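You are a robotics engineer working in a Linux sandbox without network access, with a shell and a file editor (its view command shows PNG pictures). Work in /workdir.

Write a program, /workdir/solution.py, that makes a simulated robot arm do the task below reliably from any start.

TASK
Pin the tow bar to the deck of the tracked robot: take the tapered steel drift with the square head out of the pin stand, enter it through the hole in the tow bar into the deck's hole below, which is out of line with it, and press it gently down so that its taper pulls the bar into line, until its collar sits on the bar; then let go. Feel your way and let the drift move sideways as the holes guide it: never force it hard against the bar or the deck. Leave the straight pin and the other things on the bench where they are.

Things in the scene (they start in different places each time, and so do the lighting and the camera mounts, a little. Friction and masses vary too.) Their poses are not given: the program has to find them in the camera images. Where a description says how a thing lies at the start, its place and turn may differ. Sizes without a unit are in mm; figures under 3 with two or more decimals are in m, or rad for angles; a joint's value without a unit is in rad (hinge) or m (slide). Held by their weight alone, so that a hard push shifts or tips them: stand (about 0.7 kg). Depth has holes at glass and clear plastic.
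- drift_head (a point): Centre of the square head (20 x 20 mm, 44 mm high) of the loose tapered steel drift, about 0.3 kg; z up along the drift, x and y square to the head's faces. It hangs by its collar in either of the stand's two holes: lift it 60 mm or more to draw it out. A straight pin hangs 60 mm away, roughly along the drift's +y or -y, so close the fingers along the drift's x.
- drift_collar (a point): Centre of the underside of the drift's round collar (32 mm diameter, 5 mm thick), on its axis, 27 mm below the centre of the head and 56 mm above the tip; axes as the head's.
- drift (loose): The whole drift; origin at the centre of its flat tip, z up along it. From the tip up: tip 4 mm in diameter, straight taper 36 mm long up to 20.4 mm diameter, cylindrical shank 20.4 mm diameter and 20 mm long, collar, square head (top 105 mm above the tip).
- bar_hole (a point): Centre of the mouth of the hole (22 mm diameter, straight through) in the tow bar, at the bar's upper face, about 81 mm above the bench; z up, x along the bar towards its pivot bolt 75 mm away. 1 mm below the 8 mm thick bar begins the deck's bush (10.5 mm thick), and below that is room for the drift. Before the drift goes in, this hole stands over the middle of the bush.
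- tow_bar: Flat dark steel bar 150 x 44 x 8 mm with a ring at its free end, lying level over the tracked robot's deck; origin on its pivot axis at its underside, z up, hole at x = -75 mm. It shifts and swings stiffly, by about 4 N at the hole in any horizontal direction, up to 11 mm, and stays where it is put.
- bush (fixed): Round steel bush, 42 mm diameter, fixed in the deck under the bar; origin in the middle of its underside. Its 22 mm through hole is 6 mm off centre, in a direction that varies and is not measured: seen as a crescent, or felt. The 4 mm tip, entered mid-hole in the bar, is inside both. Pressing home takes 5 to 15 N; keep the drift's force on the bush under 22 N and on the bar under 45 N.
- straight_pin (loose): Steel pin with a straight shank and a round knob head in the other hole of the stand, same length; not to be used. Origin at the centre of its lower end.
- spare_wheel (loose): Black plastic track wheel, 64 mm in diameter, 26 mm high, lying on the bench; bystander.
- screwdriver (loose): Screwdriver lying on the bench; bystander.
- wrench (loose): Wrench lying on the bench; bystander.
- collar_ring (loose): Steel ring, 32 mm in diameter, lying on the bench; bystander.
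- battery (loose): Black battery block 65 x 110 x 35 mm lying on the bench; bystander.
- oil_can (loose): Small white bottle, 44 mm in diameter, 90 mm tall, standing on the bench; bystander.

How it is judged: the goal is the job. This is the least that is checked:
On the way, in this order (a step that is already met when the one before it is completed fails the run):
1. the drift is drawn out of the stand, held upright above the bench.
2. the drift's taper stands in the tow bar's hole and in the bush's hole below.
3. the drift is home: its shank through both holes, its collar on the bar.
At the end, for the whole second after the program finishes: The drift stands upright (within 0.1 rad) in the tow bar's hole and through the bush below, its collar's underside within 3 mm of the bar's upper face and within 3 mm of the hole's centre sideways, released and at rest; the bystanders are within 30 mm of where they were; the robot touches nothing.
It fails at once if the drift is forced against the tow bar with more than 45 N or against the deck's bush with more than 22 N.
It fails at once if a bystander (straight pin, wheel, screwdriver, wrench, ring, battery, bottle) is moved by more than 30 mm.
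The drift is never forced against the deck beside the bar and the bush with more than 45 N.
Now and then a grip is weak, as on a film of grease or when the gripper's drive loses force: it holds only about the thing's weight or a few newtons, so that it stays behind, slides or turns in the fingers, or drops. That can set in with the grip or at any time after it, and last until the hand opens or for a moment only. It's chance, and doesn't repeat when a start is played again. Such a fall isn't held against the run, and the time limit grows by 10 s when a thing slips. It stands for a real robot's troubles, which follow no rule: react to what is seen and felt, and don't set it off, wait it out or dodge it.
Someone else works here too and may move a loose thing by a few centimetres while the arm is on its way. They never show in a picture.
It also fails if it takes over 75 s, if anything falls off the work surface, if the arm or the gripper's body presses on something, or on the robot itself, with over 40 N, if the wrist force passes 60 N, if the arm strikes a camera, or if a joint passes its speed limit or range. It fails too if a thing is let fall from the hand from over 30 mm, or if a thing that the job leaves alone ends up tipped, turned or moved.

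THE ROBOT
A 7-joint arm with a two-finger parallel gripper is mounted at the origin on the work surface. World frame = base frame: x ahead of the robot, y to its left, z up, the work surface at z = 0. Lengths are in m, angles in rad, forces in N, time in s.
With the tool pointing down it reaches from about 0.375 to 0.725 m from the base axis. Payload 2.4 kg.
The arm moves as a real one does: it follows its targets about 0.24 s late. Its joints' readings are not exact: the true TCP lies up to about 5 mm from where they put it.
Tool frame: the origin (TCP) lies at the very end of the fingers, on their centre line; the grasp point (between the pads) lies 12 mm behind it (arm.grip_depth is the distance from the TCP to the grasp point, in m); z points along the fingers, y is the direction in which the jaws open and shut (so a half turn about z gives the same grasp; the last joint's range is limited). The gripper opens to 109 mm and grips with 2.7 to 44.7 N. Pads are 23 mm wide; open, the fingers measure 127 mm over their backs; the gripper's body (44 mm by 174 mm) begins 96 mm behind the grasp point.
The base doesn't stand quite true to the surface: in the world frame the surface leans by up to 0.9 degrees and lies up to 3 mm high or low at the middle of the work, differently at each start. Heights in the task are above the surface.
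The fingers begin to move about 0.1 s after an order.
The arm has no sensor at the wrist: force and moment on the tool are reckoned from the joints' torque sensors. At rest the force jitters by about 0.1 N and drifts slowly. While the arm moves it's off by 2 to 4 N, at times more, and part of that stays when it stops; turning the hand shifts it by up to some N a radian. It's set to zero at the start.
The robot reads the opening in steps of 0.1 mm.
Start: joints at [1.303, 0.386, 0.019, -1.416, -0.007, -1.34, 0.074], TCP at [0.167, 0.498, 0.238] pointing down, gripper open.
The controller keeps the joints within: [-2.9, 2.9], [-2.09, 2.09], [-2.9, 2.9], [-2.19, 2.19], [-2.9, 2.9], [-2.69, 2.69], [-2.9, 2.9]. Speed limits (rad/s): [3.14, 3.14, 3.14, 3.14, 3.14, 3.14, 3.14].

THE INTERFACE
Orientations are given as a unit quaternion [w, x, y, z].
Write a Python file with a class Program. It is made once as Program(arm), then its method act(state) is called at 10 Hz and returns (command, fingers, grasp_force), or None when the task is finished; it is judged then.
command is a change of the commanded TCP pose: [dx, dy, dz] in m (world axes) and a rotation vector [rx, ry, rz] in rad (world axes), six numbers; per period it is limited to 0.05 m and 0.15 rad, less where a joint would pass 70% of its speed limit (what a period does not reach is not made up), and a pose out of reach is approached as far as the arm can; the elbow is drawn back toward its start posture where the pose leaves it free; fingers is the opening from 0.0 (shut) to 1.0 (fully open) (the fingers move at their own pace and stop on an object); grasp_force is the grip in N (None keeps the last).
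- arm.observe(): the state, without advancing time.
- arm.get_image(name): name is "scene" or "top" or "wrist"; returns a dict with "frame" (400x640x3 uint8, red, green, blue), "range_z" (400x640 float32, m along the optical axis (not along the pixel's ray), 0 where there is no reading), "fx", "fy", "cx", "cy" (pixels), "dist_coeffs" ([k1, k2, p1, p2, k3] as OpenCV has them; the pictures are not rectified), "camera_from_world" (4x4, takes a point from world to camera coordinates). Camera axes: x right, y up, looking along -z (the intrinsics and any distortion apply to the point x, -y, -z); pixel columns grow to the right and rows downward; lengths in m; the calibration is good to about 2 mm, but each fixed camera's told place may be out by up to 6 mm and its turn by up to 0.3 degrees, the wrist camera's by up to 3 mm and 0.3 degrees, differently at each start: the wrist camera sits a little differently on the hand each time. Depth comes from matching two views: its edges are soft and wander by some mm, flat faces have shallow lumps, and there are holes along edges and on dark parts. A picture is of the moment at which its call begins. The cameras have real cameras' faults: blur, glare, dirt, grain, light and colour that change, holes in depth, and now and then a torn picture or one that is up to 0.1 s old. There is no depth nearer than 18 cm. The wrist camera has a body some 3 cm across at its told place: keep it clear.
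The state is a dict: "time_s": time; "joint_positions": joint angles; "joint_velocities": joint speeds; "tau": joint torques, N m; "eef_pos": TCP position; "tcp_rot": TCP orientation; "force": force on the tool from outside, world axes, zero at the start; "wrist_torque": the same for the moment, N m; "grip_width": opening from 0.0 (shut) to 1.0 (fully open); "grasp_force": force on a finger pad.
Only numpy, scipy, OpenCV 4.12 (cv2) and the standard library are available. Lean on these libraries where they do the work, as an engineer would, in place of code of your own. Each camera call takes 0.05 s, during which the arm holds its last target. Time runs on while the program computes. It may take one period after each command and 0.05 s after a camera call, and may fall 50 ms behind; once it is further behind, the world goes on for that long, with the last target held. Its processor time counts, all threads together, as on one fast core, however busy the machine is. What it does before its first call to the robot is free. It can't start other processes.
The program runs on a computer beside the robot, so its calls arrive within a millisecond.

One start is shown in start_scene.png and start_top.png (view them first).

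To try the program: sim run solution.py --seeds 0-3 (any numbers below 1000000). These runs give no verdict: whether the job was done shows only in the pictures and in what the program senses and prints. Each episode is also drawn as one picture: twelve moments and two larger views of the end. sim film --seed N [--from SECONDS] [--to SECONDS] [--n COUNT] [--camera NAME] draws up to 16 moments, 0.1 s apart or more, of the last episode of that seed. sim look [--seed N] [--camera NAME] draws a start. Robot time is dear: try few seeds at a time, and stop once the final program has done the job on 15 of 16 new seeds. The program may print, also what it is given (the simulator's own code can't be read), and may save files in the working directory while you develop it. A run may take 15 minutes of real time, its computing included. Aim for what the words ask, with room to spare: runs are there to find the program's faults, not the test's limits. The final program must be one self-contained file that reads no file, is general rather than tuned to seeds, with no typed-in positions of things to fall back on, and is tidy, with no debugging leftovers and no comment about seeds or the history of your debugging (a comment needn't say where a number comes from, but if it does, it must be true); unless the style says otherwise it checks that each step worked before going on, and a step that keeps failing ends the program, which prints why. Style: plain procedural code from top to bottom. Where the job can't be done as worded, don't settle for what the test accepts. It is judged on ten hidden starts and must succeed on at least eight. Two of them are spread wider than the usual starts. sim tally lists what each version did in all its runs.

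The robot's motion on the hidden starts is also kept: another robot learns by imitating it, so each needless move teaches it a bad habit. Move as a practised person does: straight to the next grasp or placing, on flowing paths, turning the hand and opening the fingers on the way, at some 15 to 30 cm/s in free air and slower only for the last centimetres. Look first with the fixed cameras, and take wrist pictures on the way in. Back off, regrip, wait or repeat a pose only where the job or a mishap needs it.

View /workdir/start_scene.png

View /workdir/start_top.png

```bash
cd /workdir; ls -la; sim --help; sim run --help; sim look --help; sim film --help; nproc; python3 -V
```

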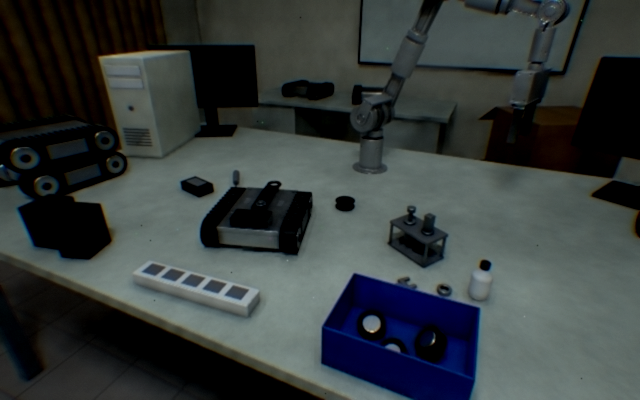

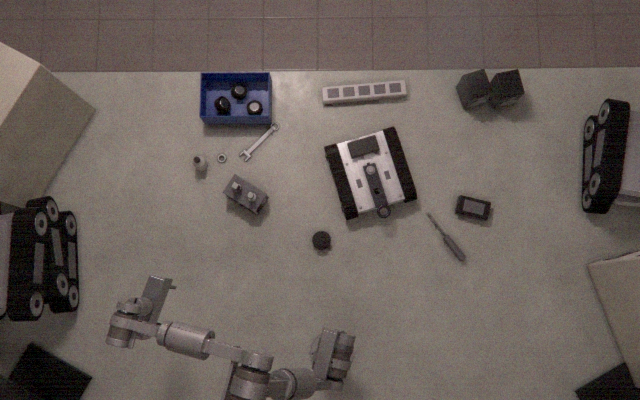

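```text
total 712
drwxr-xr-x  3 agent agent   4096 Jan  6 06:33 .
drwxr-xr-x 23 root  root    4096 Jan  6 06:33 ..
drwxr-xr-x  2 agent agent   4096 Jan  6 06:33 pics
-rw-r--r--  1 agent agent 263487 Jan  1  1970 start_scene.png
-rw-r--r--  1 agent agent 446919 Jan  1  1970 start_top.png
usage: sim [-h] {run,look,film,tally} ...

positional arguments:
  {run,look,film,tally}

options:
  -h, --help            show this help message and exit
usage: sim run [-h] [--seeds SEEDS] [--film] program

positional arguments:
  program

options:
  -h, --help     show this help message and exit
  --seeds SEEDS
  --film
usage: sim look [-h] [--seed SEED] [--camera CAMERA]

options:
  -h, --help       show this help message and exit
  --seed SEED
  --camera CAMERA
usage: sim film [-h] [--seed SEED] [--from START] [--to STOP] [--n N]
                [--camera CAMERA]

options:
  -h, --help       show this help message and exit
  --seed SEED
  --from START
  --to STOP
  --n N
  --camera CAMERA
4
Python 3.13.15
```

```bash
cd /workdir; mkdir -p data; cat > cap.py <<'E'
import numpy as np, pickle, time, os
class Program:
    def __init__(s, arm):
        s.arm=arm
        print([a for a in dir(arm) if not a.startswith('_')], arm.grip_depth)
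    def act(s, st):
        d={n:s.arm.get_image(n) for n in ('top','scene','wrist')}
        d['st']=st
        print(st)
        for n in ('top','scene','wrist'): print(n,{k:v for k,v in d[n].items() if k not in('frame','range_z')})
        k=len([f for f in os.listdir('data') if f.startswith('start')])
        pickle.dump(d,open(f'data/start{k}.pkl','wb'))
        return None
E
time sim run cap.py --seeds 0; ls pics data; sim look --seed 1 --camera top; sim look --seed 1 --camera wrist
```

```text
seed 0: ran (1.45 s)
  peaks (forces smoothed over 0.04 s; joint_speed as a share of its limit): {'wrist_N': 0.01, 'joint_speed': 0.0}
  printed:
    ['MotionError', 'get_image', 'grip_depth', 'observe'] 0.0115
    {'time_s': 0.0, 'joint_positions': array([ 1.30374218,  0.38573383,  0.02187683, -1.41925922, -0.00472136,
           -1.33928878,  0.07573797]), 'joint_velocities': array([-0.00377105, -0.00194   , -0.00303621, -0.00028728,  0.00196439,
            0.00596903,  0.00029202]), 'tau': array([ -0.09685571, -24.30785265,  -1.07215134,   8.46149994,
            -0.37881721,  -0.07785839,   0.05922949]), 'eef_pos': array([0.16382378, 0.49770857, 0.23724781]), 'tcp_rot': array([-5.53006478e-04,  8.11144180e-01,  5.84841963e-01, -2.16600916e-03]), 'force': array([0., 0., 0.]), 'wrist_torque': array([-0.00147841, -0.00095629, -0.00222376]), 'grasp_force': 0.0, 'grip_width': 1.0}
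    top {'fx': 601.4, 'fy': 601.4, 'cx': 327.4, 'cy': 202.9, 'dist_coeffs': array([0.0317, 0.    , 0.    , 0.    , 0.    ]), 'camera_from_world': array([[-0.00730213, -0.99993943, -0.0082344 , -0.01327254],
           [ 0.98398062, -0.00865194,  0.17806541, -0.51697144],
           [-0.17812587, -0.00680223,  0.9839842 , -2.00655497],
           [ 0.        ,  0.        ,  0.        ,  1.        ]])}
    scene {'fx': 355.4888888888889, 'fy': 355.4888888888889, 'cx': 319.5, 'cy': 199.5, 'dist_coeffs': array([-0.05,  0.06,  0.  ,  0.  ,  0.  ]), 'camera_from_world': array([[-0.43624461,  0.89968625,  0.01597798,  0.21756768],
           [-0.40068859, -0.21012581,  0.89179358,  0.12532231],
           [ 0.80569181,  0.38263795,  0.45216027, -1.48699826],
           [ 0.        ,  0.        ,  0.        ,  1.        ]])}
    wrist {'fx': 406.55555555555554, 'fy': 406.55555555555554, 'cx': 320.32222222222225, 'cy': 202.72222222222223, 'dist_coeffs': array([0., 0., 0., 0., 0.]), 'camera_from_world': array([[ 0.94861402, -0.31641531, -0.003576  , -0.00596312],
           [ 0.30751783,  0.92448559, -0.22529798, -0.48145365],
           [ 0.07459369,  0.21262114,  0.97428334, -0.53609083],
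           [ 0.        ,  0.        ,  0.        ,  1.        ]])}
1 run
data:
start0.pkl

pics:
picture: /workdir/pics/look_1.png
picture: /workdir/pics/look_2.png

real	0m9.982s
user	0m0.060s
sys	0m0.012s
```

View /workdir/pics/look_1.png

View /workdir/pics/look_2.png

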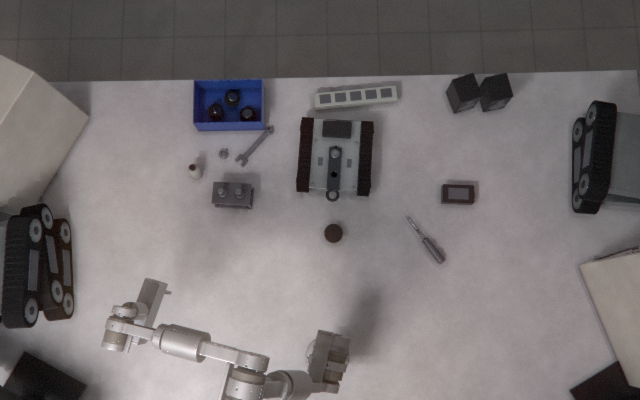

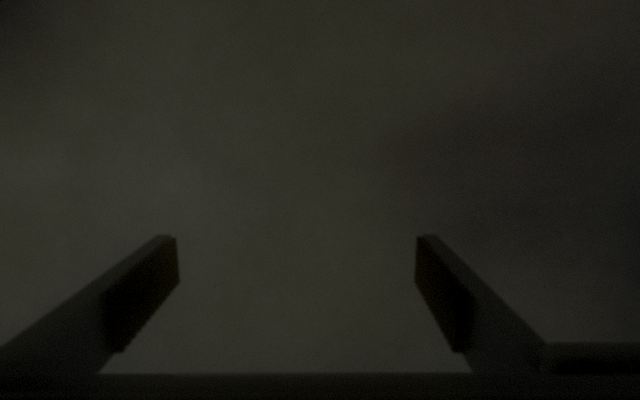

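```bash
cd /workdir; sed -i '/print(/d' cap.py; sed -i 's/for n in (.top.,.scene.,.wrist.): *$//' cap.py; sim run cap.py --seeds 1-7 | grep -v peaks; cat > util.py <<'E'
import numpy as np, cv2, pickle
from scipy.spatial.transform import Rotation as Rot
def cloud(im):
    h,w=im['range_z'].shape
    K=np.array([[im['fx'],0,im['cx']],[0,im['fy'],im['cy']],[0,0,1]])
    uv=np.stack(np.meshgrid(np.arange(w),np.arange(h)),-1).reshape(-1,1,2).astype(np.float32)
    n=cv2.undistortPoints(uv,K,im['dist_coeffs']).reshape(h,w,2)
    z=im['range_z']
    p=np.stack([n[...,0]*z,-n[...,1]*z,-z],-1)
    T=np.linalg.inv(im['camera_from_world'])
    P=p@T[:3,:3].T+T[:3,3]
    P[z<=0]=np.nan
    return P
def project(im,P):
    T=im['camera_from_world'];p=P@T[:3,:3].T+T[:3,3]
    x=p[...,0]/-p[...,2];y=p[...,1]/p[...,2]
    r=x*x+y*y;k=im['dist_coeffs'];f=1+k[0]*r+k[1]*r*r
    return np.stack([x*f*im['fx']+im['cx'],y*f*im['fy']+im['cy']],-1)
def col(z,a,b):
    c=cv2.applyColorMap((np.clip((np.nan_to_num(z)-a)/(b-a),0,1)*255).astype(np.uint8),cv2.COLORMAP_TURBO);c[np.isnan(z)]=0;return c
def bright(f):
    f=f[...,::-1].astype(np.float32);return (np.clip(f/np.percentile(f,99.5),0,1)**0.6*255).astype(np.uint8)
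E
cat > v.py <<'E'
from util import *
rows=[]
for k in range(4):
    d=pickle.load(open(f'data/start{k}.pkl','rb'))
    r=[]
    for n,s in (('top',np.s_[100:260,170:450]),('scene',np.s_[140:300,190:470])):
        P=cloud(d[n])
        r+= [bright(d[n]['frame'][s]),col(P[...,2][s],-.01,.14)]
    rows.append(np.hstack(r))
cv2.imwrite('pics/v.png',cv2.resize(np.vstack(rows),None,fx=1.7,fy=1.7,interpolation=cv2.INTER_CUBIC))
d=pickle.load(open(f'data/start0.pkl','rb'))
st=d['st'];R=Rot.from_quat(st['tcp_rot'],scalar_first=True).as_matrix()
T=np.linalg.inv(d['wrist']['camera_from_world'])
print(R, R.T@(T[:3,3]-st['eef_pos']), R.T@T[:3,:3])
for n in('top','scene'):print(np.linalg.inv(d[n]['camera_from_world'])[:3,3])
E
python3 v.py
```

View /workdir/pics/v.png

```text
seed 1: ran (1.45 s)
seed 2: ran (1.45 s)
seed 3: ran (1.45 s)
seed 4: ran (1.45 s)
seed 5: ran (1.45 s)
seed 6: ran (1.45 s)
seed 7: ran (1.45 s)
7 run
[[ 0.31591037  0.94877991 -0.00416073]
 [ 0.9487847  -0.31591914 -0.00163641]
 [-0.00286705 -0.00343068 -0.99999001]] [ 0.06537162  0.00894872 -0.17678459] [[-5.22743142e-04  9.74931800e-01  2.22503287e-01]
 [ 9.99999853e-01  4.76971128e-04  2.59451200e-04]
 [ 1.46819581e-04  2.22503389e-01 -9.74931905e-01]]
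[ 0.15117361 -0.0313936   2.06636383]
[1.34319027 0.39957277 0.55712361]
```

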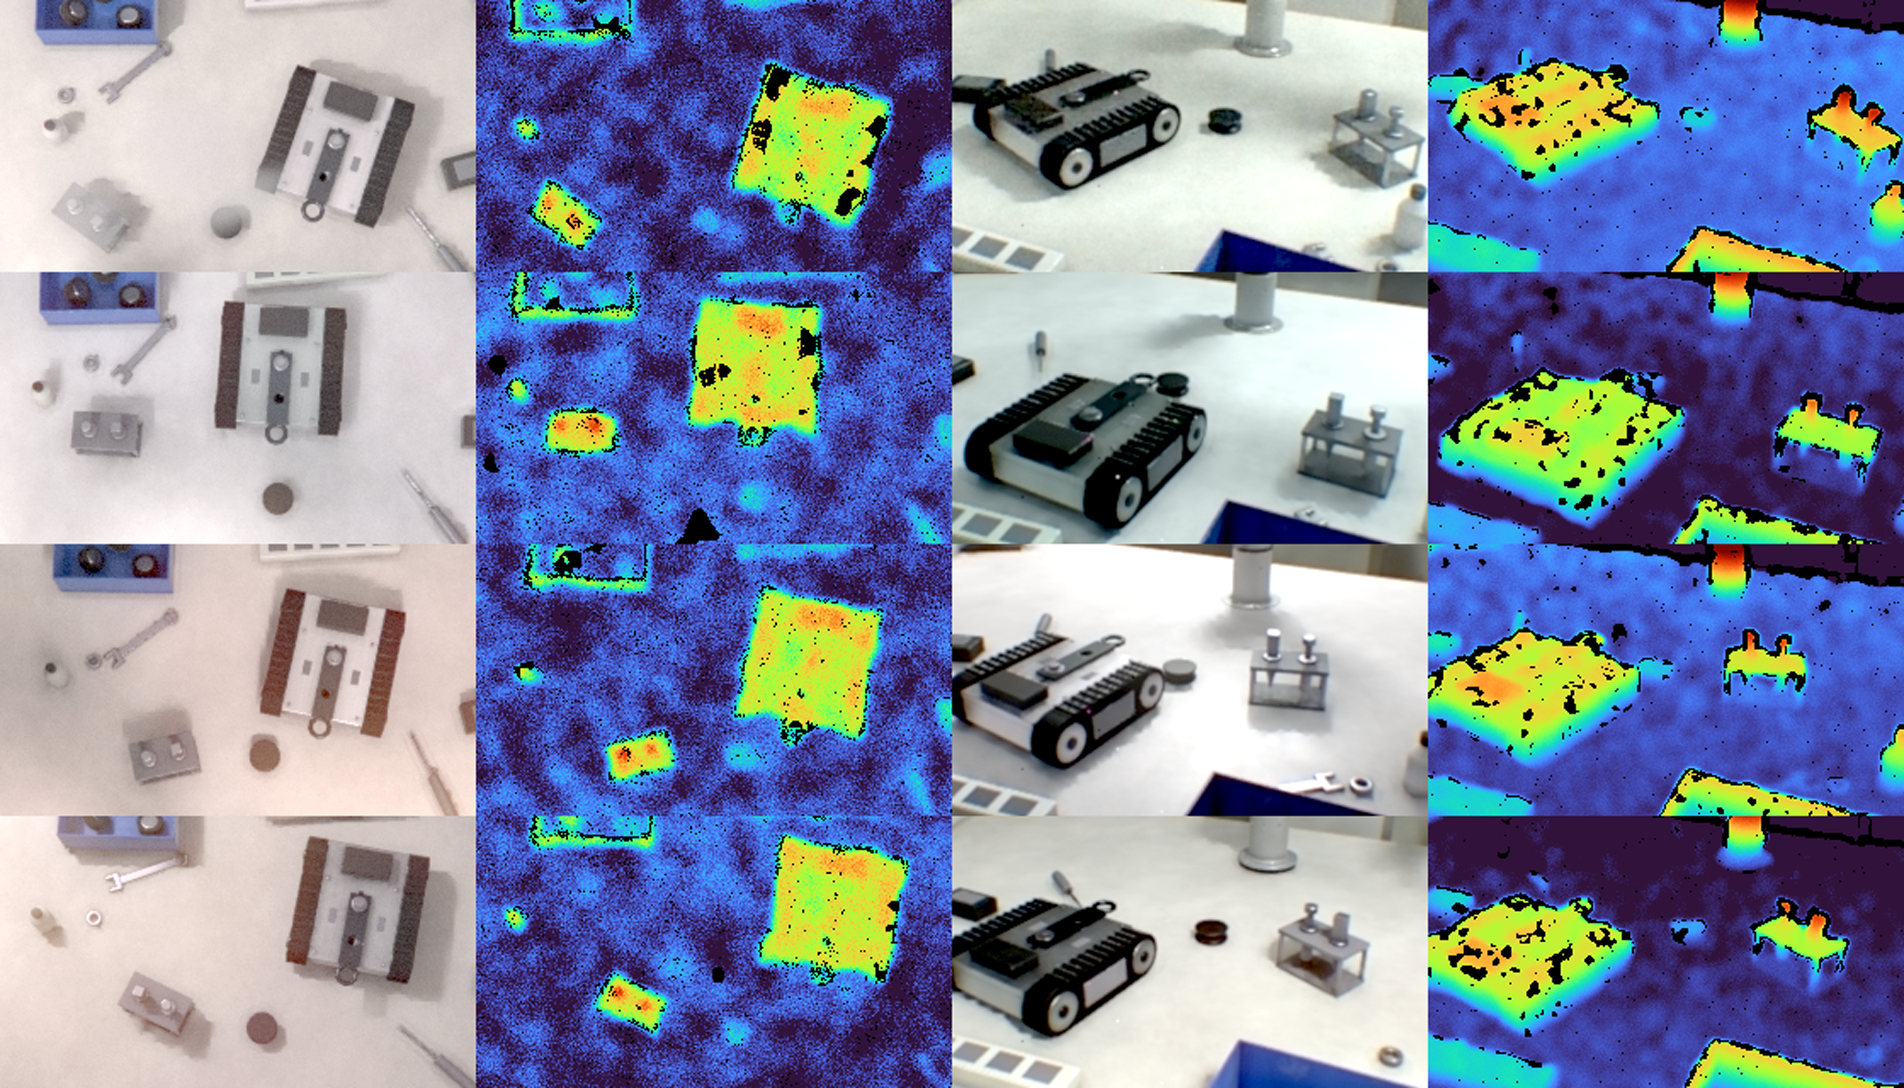

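```bash
cd /workdir; cat > v.py <<'E'
from util import *
rows=[]
xs=np.arange(.85,.25,-.002);ys=np.arange(.5,-.4,-.002)
for k in range(8):
    d=pickle.load(open(f'data/start{k}.pkl','rb'))
    im=d['top'];P=cloud(im)
    G=np.stack([*np.meshgrid(xs,ys,indexing='ij'),np.full((len(xs),len(ys)),.08)],-1)
    uv=project(im,G).astype(np.float32)
    r=[bright(cv2.remap(im['frame'],uv,None,cv2.INTER_CUBIC)),col(cv2.remap(P[...,2].astype(np.float32),uv,None,cv2.INTER_NEAREST),-.01,.14)]
    rows.append(np.hstack(r))
cv2.imwrite('pics/v.png',np.hstack([np.vstack(rows[:4]),np.vstack(rows[4:])]))
E
python3 v.py
```

View /workdir/pics/v.png

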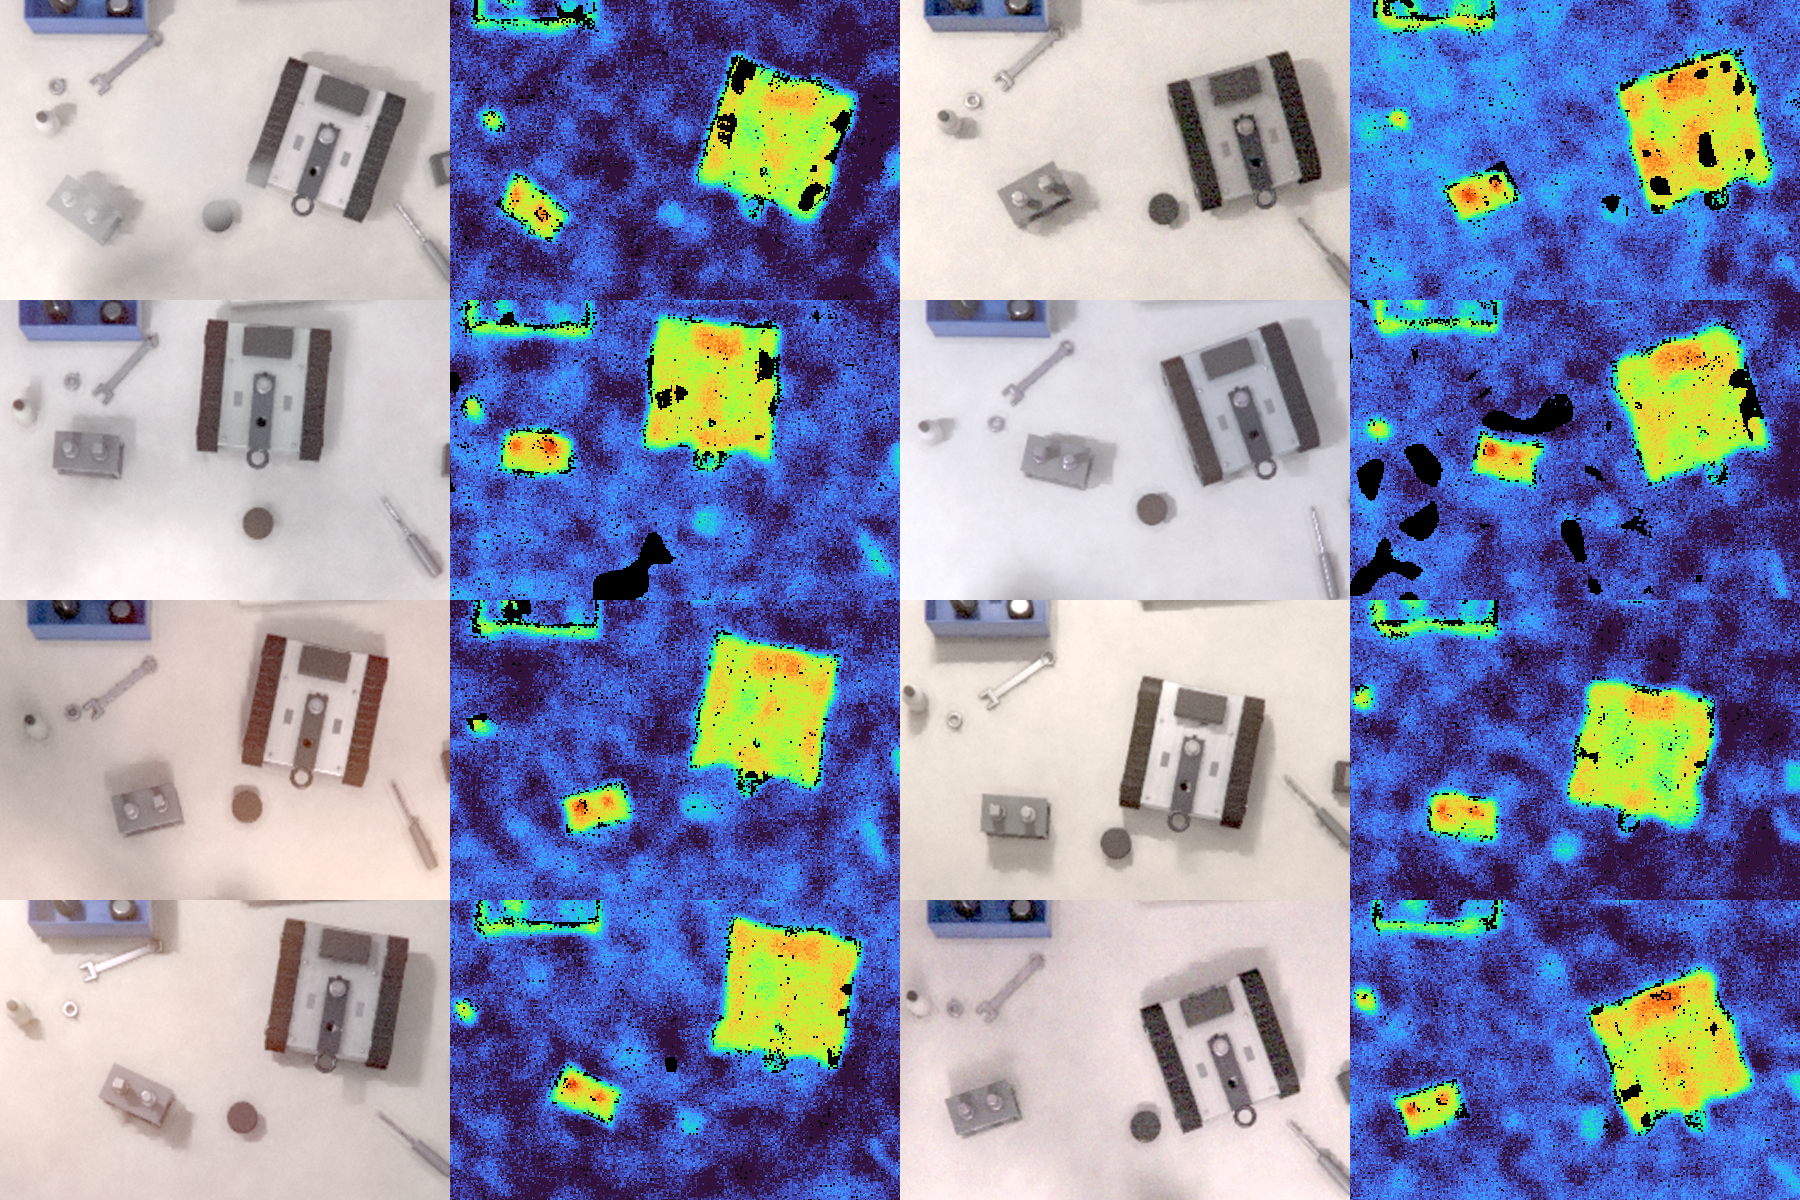

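```bash
cd /workdir; cat > ex1.py <<'E'
import numpy as np, cv2, pickle, os
from scipy.spatial.transform import Rotation as Rot
from scipy import ndimage as ndi
exec(open('util.py').read())
def down(yaw): return Rot.from_euler('z',yaw)*Rot.from_euler('x',np.pi)
def run(arm):
    im=arm.get_image('top');P=cloud(im)
    xs=np.arange(.3,.9,.004);ys=np.arange(-.45,.5,.004)
    G=np.stack([*np.meshgrid(xs,ys,indexing='ij'),np.full((len(xs),len(ys)),.08)],-1)
    H=cv2.remap(P[...,2].astype(np.float32),project(im,G).astype(np.float32),None,cv2.INTER_NEAREST)
    ok=np.isfinite(H);H=ndi.gaussian_filter(np.nan_to_num(H),1.2)/(ndi.gaussian_filter(ok*1.,1.2)+1e-6)
    m=ndi.binary_opening(ndi.binary_fill_holes((H>.045)&(H<.15)),iterations=4)
    L,n=ndi.label(m);B=[]
    for i in range(1,n+1):
        p=G[L==i][:,:2].astype(np.float32);c,s,a=cv2.minAreaRect(p);a=np.radians(a)
        if s[0]<s[1]: s=s[::-1];a+=np.pi/2
        B.append((np.array(c),np.array(s),a))
    S=min(B,key=lambda b:np.abs(b[1]-[.125,.07]).sum());Rb=min(B,key=lambda b:np.abs(b[1]-[.275,.255]).sum())
    print(S,Rb)
    ra=(Rb[2]+np.pi/4)%(np.pi/2)-np.pi/4;hole=Rb[0]-.06*np.array([np.cos(ra),np.sin(ra)])
    sy=S[2]%np.pi
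    st=arm.observe();cp=st['eef_pos'].copy();cr=Rot.from_quat(st['tcp_rot'],scalar_first=True)
    log=[];ims=[]
    for (xy,z,yaw,T) in [(S[0],.24,sy,2),(S[0],.18,sy,.6),(S[0],.26,sy,.6),(hole,.26,.5,2),(hole,.19,.5,.8)]:
        p0,r0=cp.copy(),cr;p1=np.array([*xy,z]);rv=(down(yaw)*r0.inv()).as_rotvec();N=int(T*10)
        for k in range(1,N+7):
            u=min(k/N,1);u=u*u*(3-2*u);p=p0+u*(p1-p0);r=Rot.from_rotvec(rv*u)*r0
            st=yield (np.r_[p-cp,(r*cr.inv()).as_rotvec()],.45,None)
            cp,cr=p,r;log.append((st,cp))
            if k in(N-4,N,N+6): ims.append((arm.observe(),arm.get_image('wrist')))
    k=len([f for f in os.listdir('data') if f.startswith('ex1')])
    pickle.dump((log,ims),open(f'data/ex1_{k}.pkl','wb'))
class Program:
    def __init__(s,arm): s.g=run(arm);s.f=True
    def act(s,st):
        try:
            if s.f: s.f=False;return next(s.g)
            return s.g.send(st)
        except StopIteration: return None
E
time sim run ex1.py --seeds 0-2
cat > v.py <<'E'
from util import *
import sys
rows=[]
log,ims=pickle.load(open(f'data/ex1_{sys.argv[1]}.pkl','rb'))
for i in (2,5,11,14):
    st,im=ims[i];P=cloud(im)
    rows.append(np.vstack([bright(im['frame']),col(P[...,2],.05,.15)]))
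cv2.imwrite(f'pics/v{sys.argv[1]}.png',np.vstack([np.hstack(rows[:2]),np.hstack(rows[2:])]))
E
python3 v.py 0;python3 v.py 1
```

View /workdir/pics/v0.png

View /workdir/pics/v1.png

```text
seed 0: ran (11.1 s)
  peaks (forces smoothed over 0.04 s; joint_speed as a share of its limit): {'wrist_N': 1.29, 'joint_speed': 0.19}
  printed:
    (array([0.43453661, 0.33517072]), array([0.12993655, 0.0724646 ]), np.float64(0.8960551698513307)) (array([ 0.57379997, -0.1506    ]), array([0.26436642, 0.26057166]), np.float64(2.8198424470177064))
seed 1: ran (11.1 s)
  peaks (forces smoothed over 0.04 s; joint_speed as a share of its limit): {'wrist_N': 1.26, 'joint_speed': 0.25}
  printed:
    (array([0.546     , 0.32800001]), array([0.132     , 0.08399999]), np.float64(1.5707963267948966)) (array([ 0.67081362, -0.02584119]), array([0.27590263, 0.25722823]), np.float64(3.056087339418946))
seed 2: ran (11.1 s)
  peaks (forces smoothed over 0.04 s; joint_speed as a share of its limit): {'wrist_N': 1.28, 'joint_speed': 0.37}
  printed:
    (array([0.46471235, 0.2392329 ]), array([0.12546504, 0.08176748]), np.float64(1.997424014202203)) (array([ 0.59330511, -0.18984862]), array([0.27455106, 0.26852614]), np.float64(0.2754261838858396))
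seed 0 drawn, picture: /workdir/pics/film_11_0.png
seed 1 drawn, picture: /workdir/pics/film_11_1.png
seed 2 drawn, picture: /workdir/pics/film_11_2.png
3 run

real	0m45.017s
user	0m0.055s
sys	0m0.021s
```

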